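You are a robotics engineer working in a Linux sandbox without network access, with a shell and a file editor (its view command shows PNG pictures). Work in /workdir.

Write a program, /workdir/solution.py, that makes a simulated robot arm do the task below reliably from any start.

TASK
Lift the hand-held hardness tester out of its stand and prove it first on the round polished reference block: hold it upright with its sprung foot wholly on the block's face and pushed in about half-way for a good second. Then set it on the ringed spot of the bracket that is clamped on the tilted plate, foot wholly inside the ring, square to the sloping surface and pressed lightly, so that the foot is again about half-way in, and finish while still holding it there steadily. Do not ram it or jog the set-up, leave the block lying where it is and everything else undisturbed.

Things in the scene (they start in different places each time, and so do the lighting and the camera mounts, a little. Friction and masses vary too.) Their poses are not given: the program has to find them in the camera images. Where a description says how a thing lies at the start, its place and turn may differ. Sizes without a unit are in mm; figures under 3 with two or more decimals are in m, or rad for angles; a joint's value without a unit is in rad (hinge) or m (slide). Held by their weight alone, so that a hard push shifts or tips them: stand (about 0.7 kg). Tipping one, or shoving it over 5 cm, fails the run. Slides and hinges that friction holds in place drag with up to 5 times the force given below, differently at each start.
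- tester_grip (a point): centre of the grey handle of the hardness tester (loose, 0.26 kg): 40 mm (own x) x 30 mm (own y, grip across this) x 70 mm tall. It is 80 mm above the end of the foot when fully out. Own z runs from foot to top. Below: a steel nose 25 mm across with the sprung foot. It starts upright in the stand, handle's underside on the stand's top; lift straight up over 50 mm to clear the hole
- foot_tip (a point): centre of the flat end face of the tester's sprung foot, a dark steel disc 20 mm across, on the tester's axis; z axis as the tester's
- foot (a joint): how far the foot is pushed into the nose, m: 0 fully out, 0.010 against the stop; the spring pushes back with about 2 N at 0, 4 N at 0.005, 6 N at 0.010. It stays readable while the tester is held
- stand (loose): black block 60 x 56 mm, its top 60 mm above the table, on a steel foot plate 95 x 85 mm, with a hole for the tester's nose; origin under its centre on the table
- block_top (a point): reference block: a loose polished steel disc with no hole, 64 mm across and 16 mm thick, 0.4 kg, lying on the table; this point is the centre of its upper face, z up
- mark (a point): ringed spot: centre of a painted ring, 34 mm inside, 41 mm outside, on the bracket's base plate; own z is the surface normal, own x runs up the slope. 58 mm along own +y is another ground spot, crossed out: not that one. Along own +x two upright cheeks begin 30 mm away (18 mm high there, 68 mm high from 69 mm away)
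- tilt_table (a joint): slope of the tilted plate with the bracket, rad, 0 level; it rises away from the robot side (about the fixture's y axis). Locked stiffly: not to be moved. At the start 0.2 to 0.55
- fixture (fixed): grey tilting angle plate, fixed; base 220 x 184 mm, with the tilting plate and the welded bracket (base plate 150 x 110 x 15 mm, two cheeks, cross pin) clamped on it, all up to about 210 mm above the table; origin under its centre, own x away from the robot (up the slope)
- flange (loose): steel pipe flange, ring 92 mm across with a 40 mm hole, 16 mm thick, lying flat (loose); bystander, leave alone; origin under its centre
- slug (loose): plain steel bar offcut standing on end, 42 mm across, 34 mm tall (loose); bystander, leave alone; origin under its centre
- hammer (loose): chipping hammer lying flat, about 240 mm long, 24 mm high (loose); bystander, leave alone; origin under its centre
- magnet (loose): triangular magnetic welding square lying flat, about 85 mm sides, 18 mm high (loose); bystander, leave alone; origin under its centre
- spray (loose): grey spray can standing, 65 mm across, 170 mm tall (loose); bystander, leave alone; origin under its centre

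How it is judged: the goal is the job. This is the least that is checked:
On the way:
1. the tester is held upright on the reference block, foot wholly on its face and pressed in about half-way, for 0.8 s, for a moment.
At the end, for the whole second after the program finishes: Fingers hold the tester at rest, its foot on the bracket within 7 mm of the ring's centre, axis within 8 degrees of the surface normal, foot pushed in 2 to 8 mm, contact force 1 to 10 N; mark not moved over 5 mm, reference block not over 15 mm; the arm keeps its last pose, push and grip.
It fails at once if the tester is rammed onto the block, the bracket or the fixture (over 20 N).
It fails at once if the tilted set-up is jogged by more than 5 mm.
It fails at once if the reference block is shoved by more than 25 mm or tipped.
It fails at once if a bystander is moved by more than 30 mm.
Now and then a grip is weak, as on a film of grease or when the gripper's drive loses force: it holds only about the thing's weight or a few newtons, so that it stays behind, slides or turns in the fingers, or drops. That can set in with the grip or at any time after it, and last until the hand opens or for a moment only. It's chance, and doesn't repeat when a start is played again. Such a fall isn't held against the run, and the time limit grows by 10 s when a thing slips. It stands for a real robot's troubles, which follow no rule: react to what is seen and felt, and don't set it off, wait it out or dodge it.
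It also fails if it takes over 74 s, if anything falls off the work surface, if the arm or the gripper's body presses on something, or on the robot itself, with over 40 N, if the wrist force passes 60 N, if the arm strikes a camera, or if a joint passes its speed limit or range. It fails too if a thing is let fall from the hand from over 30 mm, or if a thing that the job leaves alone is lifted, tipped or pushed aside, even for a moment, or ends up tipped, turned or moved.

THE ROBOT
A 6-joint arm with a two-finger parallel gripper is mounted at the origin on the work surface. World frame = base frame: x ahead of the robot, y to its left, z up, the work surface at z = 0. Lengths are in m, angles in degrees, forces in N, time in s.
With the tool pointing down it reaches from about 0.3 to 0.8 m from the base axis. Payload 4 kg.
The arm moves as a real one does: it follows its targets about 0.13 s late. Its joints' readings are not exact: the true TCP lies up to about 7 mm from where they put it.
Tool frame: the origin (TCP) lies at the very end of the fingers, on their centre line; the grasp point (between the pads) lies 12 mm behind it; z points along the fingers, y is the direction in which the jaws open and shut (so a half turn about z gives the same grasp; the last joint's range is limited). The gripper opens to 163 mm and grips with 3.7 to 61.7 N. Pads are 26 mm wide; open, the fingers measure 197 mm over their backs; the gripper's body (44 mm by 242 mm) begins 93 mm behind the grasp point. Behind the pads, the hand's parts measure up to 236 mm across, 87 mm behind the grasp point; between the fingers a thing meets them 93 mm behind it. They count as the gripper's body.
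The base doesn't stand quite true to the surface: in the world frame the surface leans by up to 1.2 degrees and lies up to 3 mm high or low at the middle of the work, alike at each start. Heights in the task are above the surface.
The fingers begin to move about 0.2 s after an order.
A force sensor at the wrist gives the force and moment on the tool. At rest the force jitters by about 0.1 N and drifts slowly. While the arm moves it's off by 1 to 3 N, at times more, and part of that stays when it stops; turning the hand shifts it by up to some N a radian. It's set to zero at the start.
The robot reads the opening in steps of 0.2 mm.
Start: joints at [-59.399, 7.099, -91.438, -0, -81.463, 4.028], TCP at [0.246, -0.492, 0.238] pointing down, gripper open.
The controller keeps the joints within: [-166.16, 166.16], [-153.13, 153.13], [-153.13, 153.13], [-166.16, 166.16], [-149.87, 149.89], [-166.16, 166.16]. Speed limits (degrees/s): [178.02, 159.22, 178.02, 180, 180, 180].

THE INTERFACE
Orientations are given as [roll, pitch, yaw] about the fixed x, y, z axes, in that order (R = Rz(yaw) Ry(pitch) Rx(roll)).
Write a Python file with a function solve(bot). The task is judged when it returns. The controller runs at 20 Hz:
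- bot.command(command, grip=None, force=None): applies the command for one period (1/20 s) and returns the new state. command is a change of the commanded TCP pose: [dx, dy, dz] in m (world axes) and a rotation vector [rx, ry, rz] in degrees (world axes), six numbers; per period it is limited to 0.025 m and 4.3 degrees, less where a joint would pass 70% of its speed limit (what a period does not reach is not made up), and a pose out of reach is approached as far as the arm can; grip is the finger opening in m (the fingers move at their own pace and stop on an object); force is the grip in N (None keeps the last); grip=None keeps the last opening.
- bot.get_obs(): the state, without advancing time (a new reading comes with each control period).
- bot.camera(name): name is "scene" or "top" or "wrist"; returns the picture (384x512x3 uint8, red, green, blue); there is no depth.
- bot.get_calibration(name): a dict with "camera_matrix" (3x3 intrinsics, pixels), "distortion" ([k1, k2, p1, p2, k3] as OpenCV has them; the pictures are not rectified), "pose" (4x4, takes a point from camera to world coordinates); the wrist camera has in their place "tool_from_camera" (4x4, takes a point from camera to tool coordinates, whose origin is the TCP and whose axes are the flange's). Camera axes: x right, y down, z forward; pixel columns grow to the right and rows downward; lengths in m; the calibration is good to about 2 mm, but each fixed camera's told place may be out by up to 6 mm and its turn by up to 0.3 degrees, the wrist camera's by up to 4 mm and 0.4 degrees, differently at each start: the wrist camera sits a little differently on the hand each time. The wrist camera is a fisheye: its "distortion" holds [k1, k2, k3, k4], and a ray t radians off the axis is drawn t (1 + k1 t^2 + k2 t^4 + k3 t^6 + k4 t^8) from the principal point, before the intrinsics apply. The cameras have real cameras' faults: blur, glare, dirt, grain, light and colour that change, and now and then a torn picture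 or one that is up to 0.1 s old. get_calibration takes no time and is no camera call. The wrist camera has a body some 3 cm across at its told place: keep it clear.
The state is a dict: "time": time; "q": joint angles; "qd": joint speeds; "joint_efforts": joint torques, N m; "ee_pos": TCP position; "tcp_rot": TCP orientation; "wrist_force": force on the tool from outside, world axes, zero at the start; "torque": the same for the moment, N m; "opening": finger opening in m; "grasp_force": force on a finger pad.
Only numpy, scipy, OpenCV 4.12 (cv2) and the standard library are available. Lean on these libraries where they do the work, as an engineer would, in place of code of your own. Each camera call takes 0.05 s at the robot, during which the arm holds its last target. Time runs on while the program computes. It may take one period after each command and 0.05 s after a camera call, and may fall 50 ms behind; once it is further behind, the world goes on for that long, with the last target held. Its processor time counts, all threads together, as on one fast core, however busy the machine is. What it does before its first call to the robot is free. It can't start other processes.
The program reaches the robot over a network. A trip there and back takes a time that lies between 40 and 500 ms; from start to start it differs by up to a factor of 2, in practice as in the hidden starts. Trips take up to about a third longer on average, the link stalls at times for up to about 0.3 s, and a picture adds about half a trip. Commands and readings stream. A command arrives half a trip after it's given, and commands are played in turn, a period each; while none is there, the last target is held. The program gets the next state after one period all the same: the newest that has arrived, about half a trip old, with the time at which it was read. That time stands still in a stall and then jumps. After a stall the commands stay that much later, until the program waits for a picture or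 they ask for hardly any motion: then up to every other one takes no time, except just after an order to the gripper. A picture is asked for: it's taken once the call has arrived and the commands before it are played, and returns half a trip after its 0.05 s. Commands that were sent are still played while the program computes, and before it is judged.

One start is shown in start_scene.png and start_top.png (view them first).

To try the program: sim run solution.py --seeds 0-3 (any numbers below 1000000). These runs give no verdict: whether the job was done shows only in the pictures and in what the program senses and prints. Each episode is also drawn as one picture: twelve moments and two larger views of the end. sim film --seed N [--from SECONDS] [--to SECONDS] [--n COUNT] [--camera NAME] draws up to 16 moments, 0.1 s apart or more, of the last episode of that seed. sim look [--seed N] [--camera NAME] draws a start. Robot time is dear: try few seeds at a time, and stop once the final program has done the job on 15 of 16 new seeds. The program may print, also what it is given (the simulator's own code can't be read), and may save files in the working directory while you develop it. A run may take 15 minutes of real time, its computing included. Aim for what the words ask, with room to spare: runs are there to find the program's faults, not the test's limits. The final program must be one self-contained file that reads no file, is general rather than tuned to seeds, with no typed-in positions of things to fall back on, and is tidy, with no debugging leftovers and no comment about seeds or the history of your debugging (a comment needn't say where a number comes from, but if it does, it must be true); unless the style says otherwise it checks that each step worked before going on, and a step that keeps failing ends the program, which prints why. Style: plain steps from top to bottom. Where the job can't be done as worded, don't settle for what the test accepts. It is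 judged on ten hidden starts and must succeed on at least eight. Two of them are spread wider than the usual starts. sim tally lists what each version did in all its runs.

View /workdir/start_scene.png

View /workdir/start_top.png

```bash
cd /workdir; ls -la; sim --help; sim run --help; sim look --help; sim film --help; nproc; python3 -V
```

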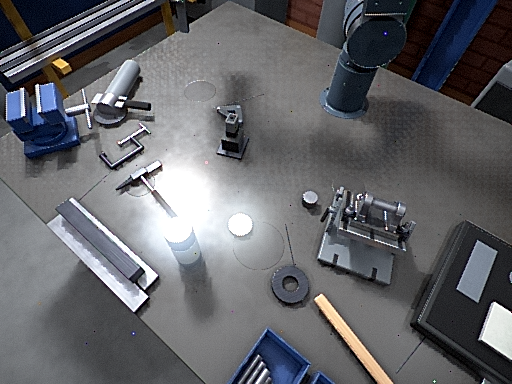

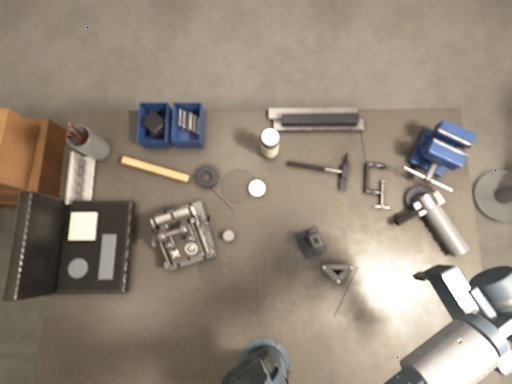

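```text
total 608
drwxr-xr-x  3 agent agent   4096 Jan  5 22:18 .
drwxr-xr-x 23 root  root    4096 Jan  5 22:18 ..
drwxr-xr-x  2 agent agent   4096 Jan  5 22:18 pics
-rw-r--r--  1 agent agent 363221 Jan  1  1970 start_scene.png
-rw-r--r--  1 agent agent 241924 Jan  1  1970 start_top.png
usage: sim [-h] {run,look,film,tally} ...

positional arguments:
  {run,look,film,tally}

options:
  -h, --help            show this help message and exit
usage: sim run [-h] [--seeds SEEDS] [--film] program

positional arguments:
  program

options:
  -h, --help     show this help message and exit
  --seeds SEEDS
  --film
usage: sim look [-h] [--seed SEED] [--camera CAMERA]

options:
  -h, --help       show this help message and exit
  --seed SEED
  --camera CAMERA
usage: sim film [-h] [--seed SEED] [--from START] [--to STOP] [--n N]
                [--camera CAMERA]

options:
  -h, --help       show this help message and exit
  --seed SEED
  --from START
  --to STOP
  --n N
  --camera CAMERA
4
Python 3.13.15
```

```bash
cd /workdir; for s in 0 1 2 3; do sim look --seed $s; done; sim look --seed 0 --camera wrist; sim look --seed 0 --camera top; ls pics; sim tally
```

```text
picture: /workdir/pics/look_1.png
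picture: /workdir/pics/look_2.png
picture: /workdir/pics/look_3.png
picture: /workdir/pics/look_4.png
picture: /workdir/pics/look_5.png
picture: /workdir/pics/look_6.png
look_1.png
look_2.png
look_3.png
look_4.png
look_5.png
look_6.png
no runs yet
```

View /workdir/pics/look_1.png

View /workdir/pics/look_5.png

View /workdir/pics/look_6.png

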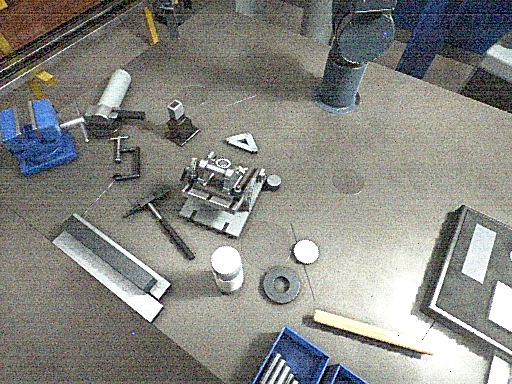

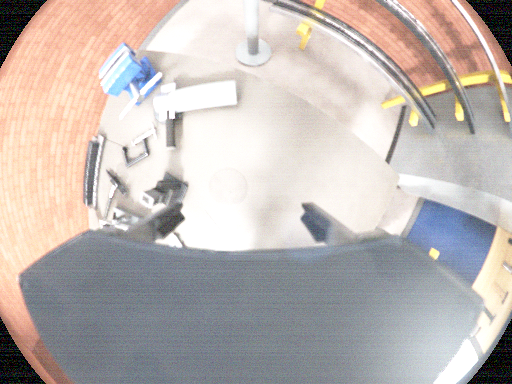

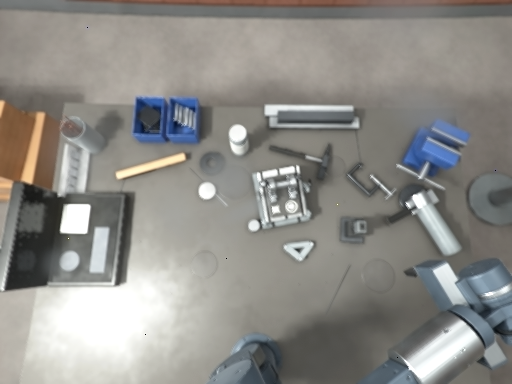

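```bash
cd /workdir; mkdir -p data; cat > probe0.py <<'E'
import numpy as np, pickle, time, os
def solve(bot):
    d={'cal':{n:bot.get_calibration(n) for n in('scene','top','wrist')},'obs':bot.get_obs()}
    for n in('top','scene'):
        d[n]=[bot.camera(n) for _ in range(3)]
        print(bot.get_obs()['time'])
    print(d['cal'],d['obs'])
    pickle.dump(d,open('data/p0_%d.pkl'%int(abs(np.array(d['cal']['top']['pose'])[0,3])*1e7),'wb'))
E
sim run probe0.py --seeds 0-1; ls data pics
for s in $(seq 0 23); do sim look --seed $s --camera top; done | tail -1
```

```text
seed 0: ran (2.63 s)
  peaks (forces smoothed over 0.04 s; joint_speed as a share of its limit): {'wrist_N': 0.03, 'joint_speed': 0.0}
  printed:
    0.6
    1.2583
    {'scene': {'camera_matrix': array([[305.24 ,   0.   , 250.172],
           [  0.   , 304.936, 190.58 ],
           [  0.   ,   0.   ,   1.   ]]), 'distortion': array([0., 0., 0., 0., 0.]), 'pose': array([[-0.55585735,  0.69508724, -0.45593457,  0.9530663 ],
           [ 0.83106291,  0.47713685, -0.28578814,  0.23191991],
           [ 0.0188955 , -0.53776775, -0.84288125,  0.78579977],
           [ 0.        ,  0.        ,  0.        ,  1.        ]])}, 'top': {'camera_matrix': array([[314.64,   0.  , 259.5 ],
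           [  0.  , 314.64, 197.18],
           [  0.  ,   0.  ,   1.  ]]), 'distortion': array([0.0516, 0.    , 0.    , 0.    , 0.    ]), 'pose': array([[ 1.08629412e-02, -9.84670052e-01,  1.74088727e-01,
             3.74189374e-01],
           [-9.99940708e-01, -1.05648584e-02,  2.63886935e-03,
            -8.78878195e-03],
           [-7.59192871e-04, -1.74107071e-01, -9.84726435e-01,
             1.21878439e+00],
           [ 0.00000000e+00,  0.00000000e+00,  0.00000000e+00,
             1.00000000e+00]])}, 'wrist': {'camera_matrix': array([[138.37333333,   0.        , 255.5       ],
           [  0.        , 138.37333333, 191.5       ],
           [  0.        ,   0.        ,   1.        ]]), 'distortion': array([ 0.1158, -0.0274,  0.    ,  0.    ]), 'tool_from_camera': array([[-3.02468205e-04, -9.74692236e-01, -2.23550787e-01,
             6.42929607e-02],
           [ 9.99999018e-01,  1.11223081e-05, -1.40151032e-03,
             2.08059541e-02],
           [ 1.36852763e-03, -2.23550991e-01,  9.74691275e-01,
            -1.73772651e-01],
           [ 0.00000000e+00,  0.00000000e+00,  0.00000000e+00,
             1.00000000e+00]])}} {'time': 0.0, 'q': array([-5.93989957e+01,  7.12372966e+00, -9.14448399e+01,  2.64773912e-03,
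           -8.14633958e+01,  4.02764853e+00]), 'qd': array([ 0.07377824, -0.02634477, -0.10502829, -0.05765434, -0.08571371,
            0.01080956]), 'joint_efforts': array([ 3.89018070e-01, -3.64755475e+01,  3.03569760e+01, -8.01484520e-01,
            4.36010647e-02,  2.17409722e-03]), 'ee_pos': array([ 0.24601616, -0.49180906,  0.23819541]), 'tcp_rot': array([-1.79999633e+02,  3.20704097e-02, -6.34270379e+01]), 'wrist_force': array([0., 0., 0.]), 'torque': array([-8.95985228e-05, -1.26067984e-03,  7.62598346e-04]), 'grasp_force': 0.0, 'opening': 0.16326200000000002}
seed 1: ran (2.22 s)
  peaks (forces smoothed over 0.04 s; joint_speed as a share of its limit): {'wrist_N': 0.03, 'joint_speed': 0.0}
  printed:
    0.425
    0.8833
    {'scene': {'camera_matrix': array([[305.24 ,   0.   , 250.172],
           [  0.   , 304.936, 190.58 ],
           [  0.   ,   0.   ,   1.   ]]), 'distortion': array([0., 0., 0., 0., 0.]), 'pose': array([[-0.61095871,  0.6778536 , -0.4089547 ,  0.93722949],
           [ 0.79165774,  0.52490785, -0.31264958,  0.2526671 ],
           [ 0.00273289, -0.51476814, -0.85732508,  0.78658689],
           [ 0.        ,  0.        ,  0.        ,  1.        ]])}, 'top': {'camera_matrix': array([[314.64,   0.  , 259.5 ],
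           [  0.  , 314.64, 197.18],
           [  0.  ,   0.  ,   1.  ]]), 'distortion': array([0.0516, 0.    , 0.    , 0.    , 0.    ]), 'pose': array([[-1.26609999e-01, -9.75502236e-01,  1.79903572e-01,
             3.73184318e-01],
           [-9.91952439e-01,  1.24604890e-01, -2.24495170e-02,
             1.19131135e-02],
           [-5.17310739e-04, -1.81298120e-01, -9.83428047e-01,
             1.20071833e+00],
           [ 0.00000000e+00,  0.00000000e+00,  0.00000000e+00,
             1.00000000e+00]])}, 'wrist': {'camera_matrix': array([[138.37333333,   0.        , 255.5       ],
           [  0.        , 138.37333333, 191.5       ],
           [  0.        ,   0.        ,   1.        ]]), 'distortion': array([ 0.1158, -0.0274,  0.    ,  0.    ]), 'tool_from_camera': array([[-3.02468205e-04, -9.74692236e-01, -2.23550787e-01,
             6.42929637e-02],
           [ 9.99999018e-01,  1.11223081e-05, -1.40151032e-03,
             2.08058121e-02],
           [ 1.36852763e-03, -2.23550991e-01,  9.74691275e-01,
            -1.73773143e-01],
           [ 0.00000000e+00,  0.00000000e+00,  0.00000000e+00,
             1.00000000e+00]])}} {'time': 0.0, 'q': array([-5.93988865e+01,  7.12382980e+00, -9.14449923e+01,  2.53896821e-03,
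           -8.14633650e+01,  4.02793756e+00]), 'qd': array([-0.01445208,  0.03585145, -0.08621028, -0.00986334,  0.15980373,
            0.12213596]), 'joint_efforts': array([ 3.90205152e-01, -3.64827258e+01,  3.03596853e+01, -8.00671572e-01,
            4.96501671e-02,  5.08212186e-03]), 'ee_pos': array([ 0.24601602, -0.49180804,  0.23819321]), 'tcp_rot': array([-1.79999756e+02,  3.22839773e-02, -6.34272016e+01]), 'wrist_force': array([0., 0., 0.]), 'torque': array([0.014612  , 0.00974077, 0.00550596]), 'grasp_force': 0.0, 'opening': 0.16326200000000002}
2 run
data:
p0_3731843.pkl
p0_3741893.pkl

pics:
look_1.png
look_2.png
look_3.png
look_4.png
look_5.png
look_6.png
picture: /workdir/pics/look_30.png
```

```bash
cd /workdir; cat > mont.py <<'E'
import cv2,numpy as np
def mont(ims,nc,path):
    ims=list(ims)
    while len(ims)%nc: ims.append(np.zeros_like(ims[0]))
    cv2.imwrite(path,np.vstack([np.hstack(ims[i:i+nc]) for i in range(0,len(ims),nc)]))
E
python3 -c "
from mont import *
for k in range(2):
  mont([cv2.resize(cv2.imread(f'pics/look_{7+12*k+i}.png')[90:350,100:420],None,fx=1.6,fy=1.6,interpolation=cv2.INTER_CUBIC) for i in range(12)],4,f'/tmp/m{k}.png')
"
```

View /tmp/m0.png

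View /tmp/m1.png

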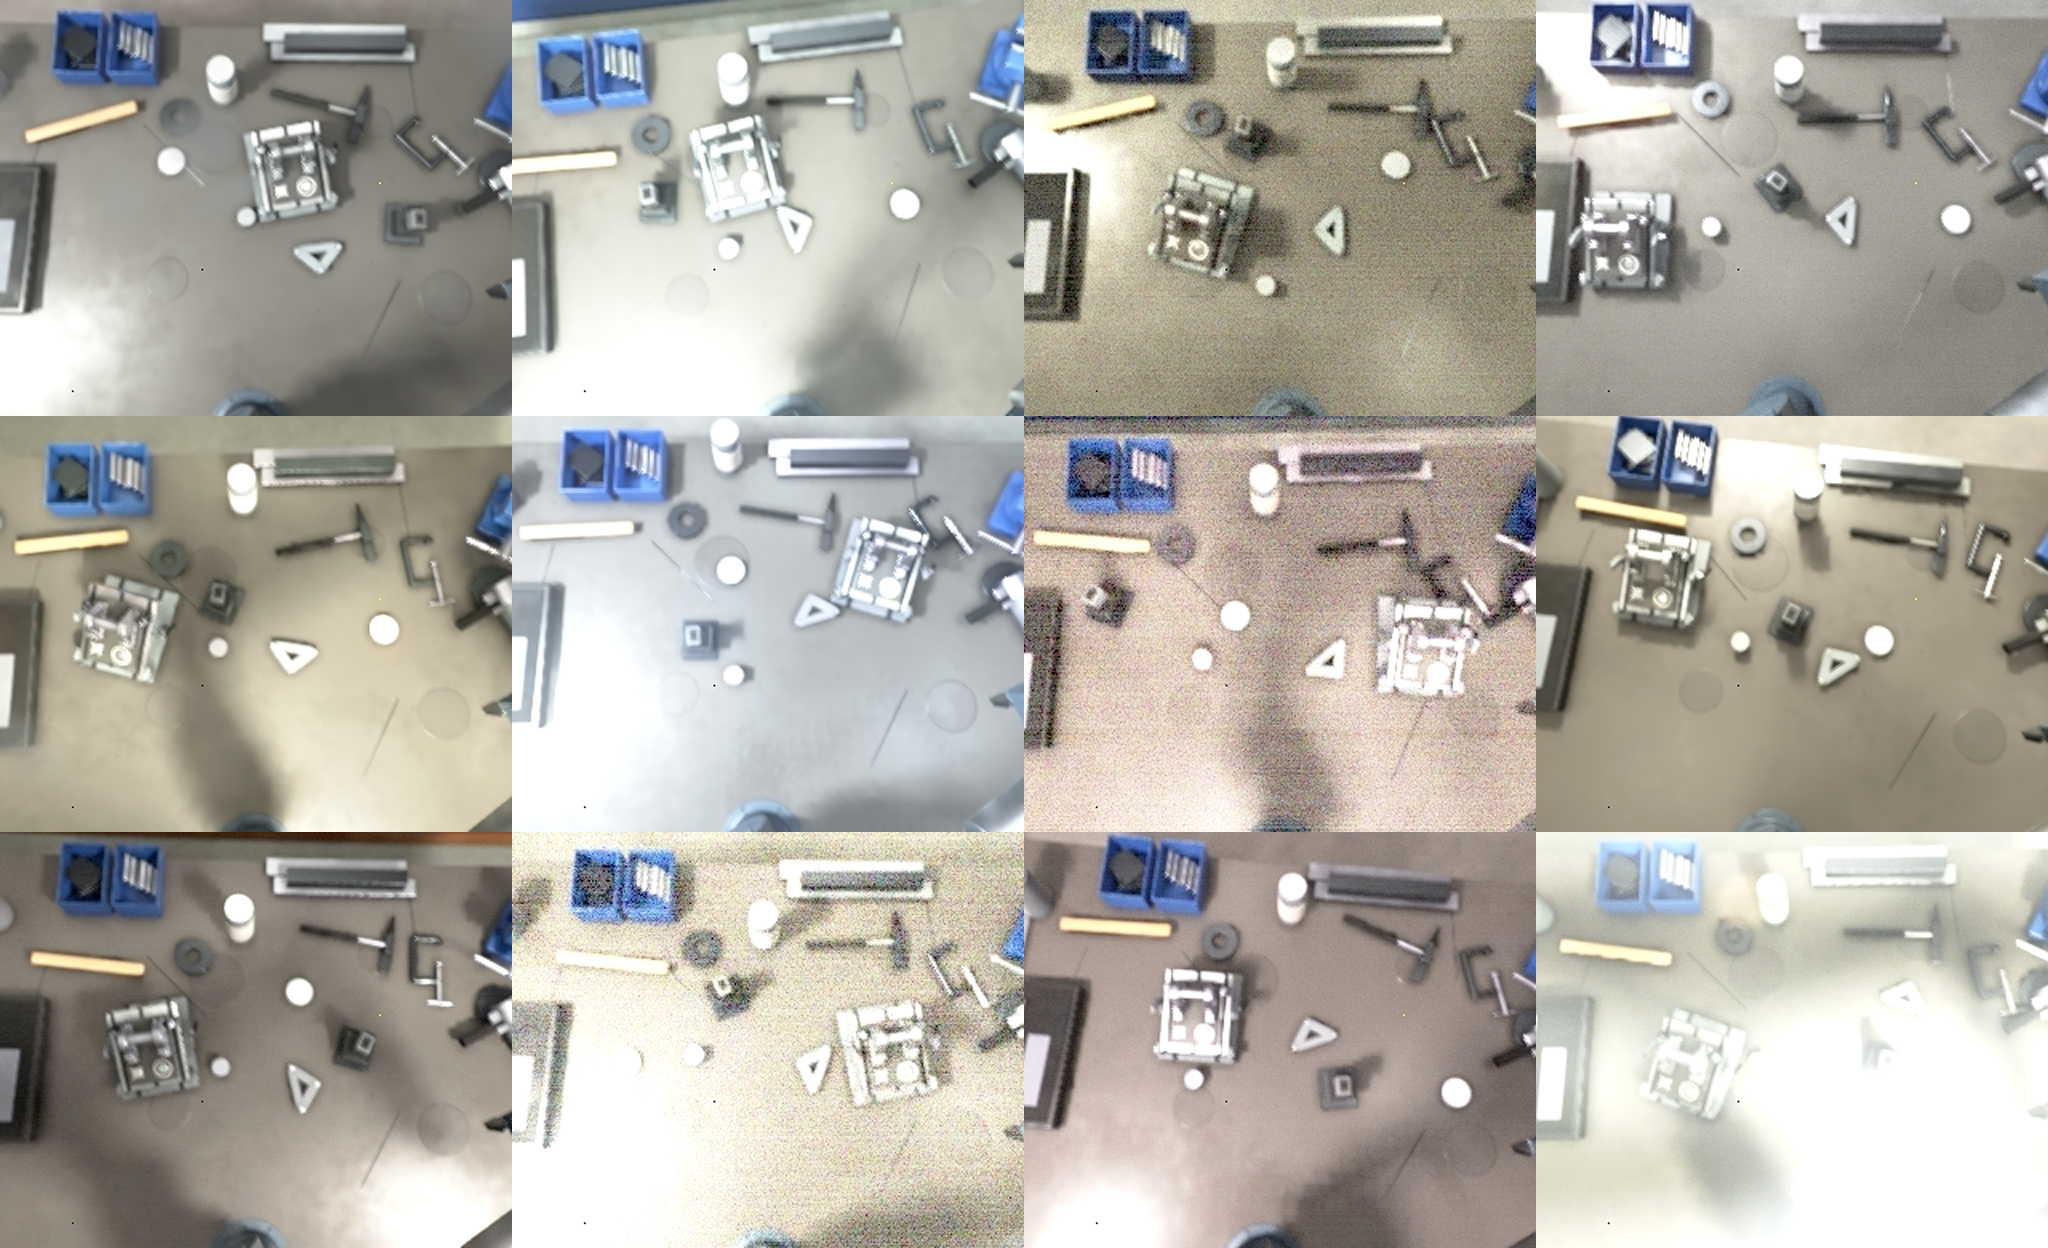

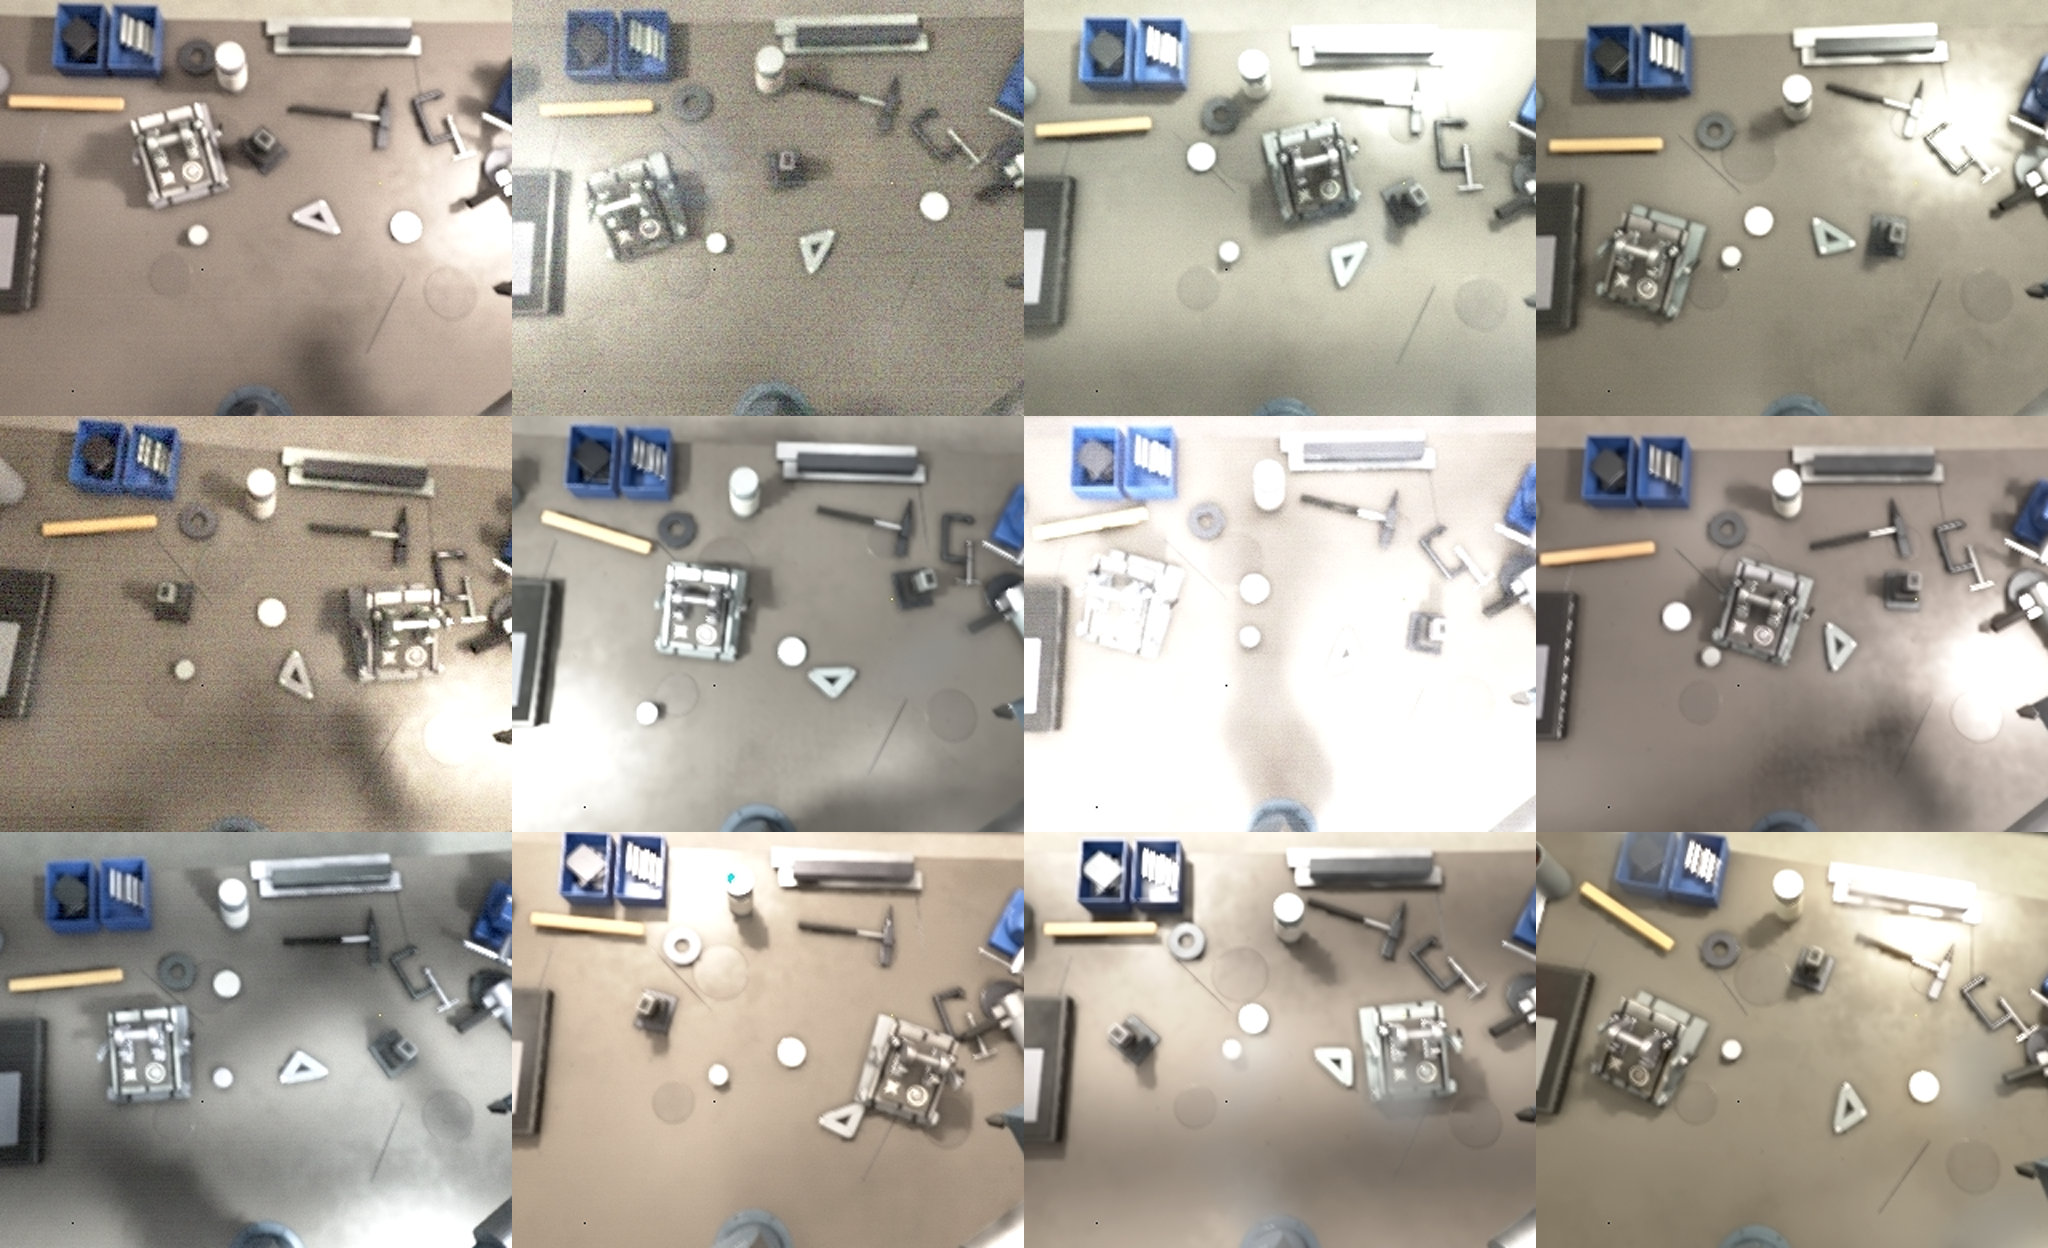

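```bash
cd /workdir; cat > geo.py <<'E'
import numpy as np, cv2
from scipy.spatial.transform import Rotation as Rot
class View:
    def __init__(s,img,cal,obs=None):
        s.img=img; s.K=np.array(cal['camera_matrix']); s.d=np.array(cal['distortion']); s.fish='tool_from_camera' in cal
        if s.fish:
            T=np.eye(4); T[:3,:3]=Rot.from_euler('xyz',obs['tcp_rot'],degrees=True).as_matrix(); T[:3,3]=obs['ee_pos']; s.tool=T
            s.T=T@cal['tool_from_camera']
        else: s.T=np.array(cal['pose'])
    def proj(s,P):
        c=(np.asarray(P)-s.T[:3,3])@s.T[:3,:3]
        if s.fish:
            r=np.hypot(c[...,0],c[...,1])+1e-12; t=np.arctan2(r,c[...,2]); k=t*(1+s.d[0]*t**2+s.d[1]*t**4)/r
        else:
            r2=(c[...,0]**2+c[...,1]**2)/c[...,2]**2; k=(1+s.d[0]*r2)/c[...,2]
        return np.stack([c[...,0]*k*s.K[0,0]+s.K[0,2],c[...,1]*k*s.K[1,1]+s.K[1,2]],-1)
    def ray(s,u,v):
        p=np.array([[[u,v]]],float)
        n=(cv2.fisheye.undistortPoints(p,s.K,s.d) if s.fish else cv2.undistortPoints(p,s.K,s.d)).ravel()
        return s.T[:3,:3]@np.r_[n,1]
    def back(s,u,v,z):
        r=s.ray(u,v); return s.T[:3,3]+r*(z-s.T[2,3])/r[2]
    def ortho(s,o,R,half,res):
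        a=np.arange(half,-half,-res); X,Y=np.meshgrid(a,a,indexing='ij')
        uv=s.proj(o+X[...,None]*R[:,0]+Y[...,None]*R[:,1]).astype(np.float32)
        return cv2.remap(s.img,uv[...,0],uv[...,1],cv2.INTER_CUBIC)
E
python3 -c "
from geo import *; import pickle
d=pickle.load(open('data/p0_3741893.pkl','rb')); v=View(d['top'][0],d['cal']['top']); s=View(d['scene'][0],d['cal']['scene'])
print(v.back(207,190.5,.016),s.back(305,251,.016))
print(v.back(360,226,.13),s.back(175,106,.13))
for z in(.08,.1,.12,.14):print(v.back(291.5,206,z),s.back(223,163,z))
from mont import *
mont([i[...,::-1] for i in d['top']+d['scene']],3,'/tmp/a.png')
"
```

View /tmp/a.png

```text
[0.61103307 0.19901157 0.016     ] [0.61289236 0.19776814 0.016     ]
[ 0.46976206 -0.35248224  0.13      ] [ 0.47243041 -0.35291168  0.13      ]
[ 0.54403381 -0.12304484  0.08      ] [ 0.53688858 -0.12537873  0.08      ]
[ 0.5410509  -0.12103821  0.1       ] [ 0.54868166 -0.11525409  0.1       ]
[ 0.53806799 -0.11903158  0.12      ] [ 0.56047474 -0.10512944  0.12      ]
[ 0.53508509 -0.11702495  0.14      ] [ 0.57226782 -0.09500479  0.14      ]
```

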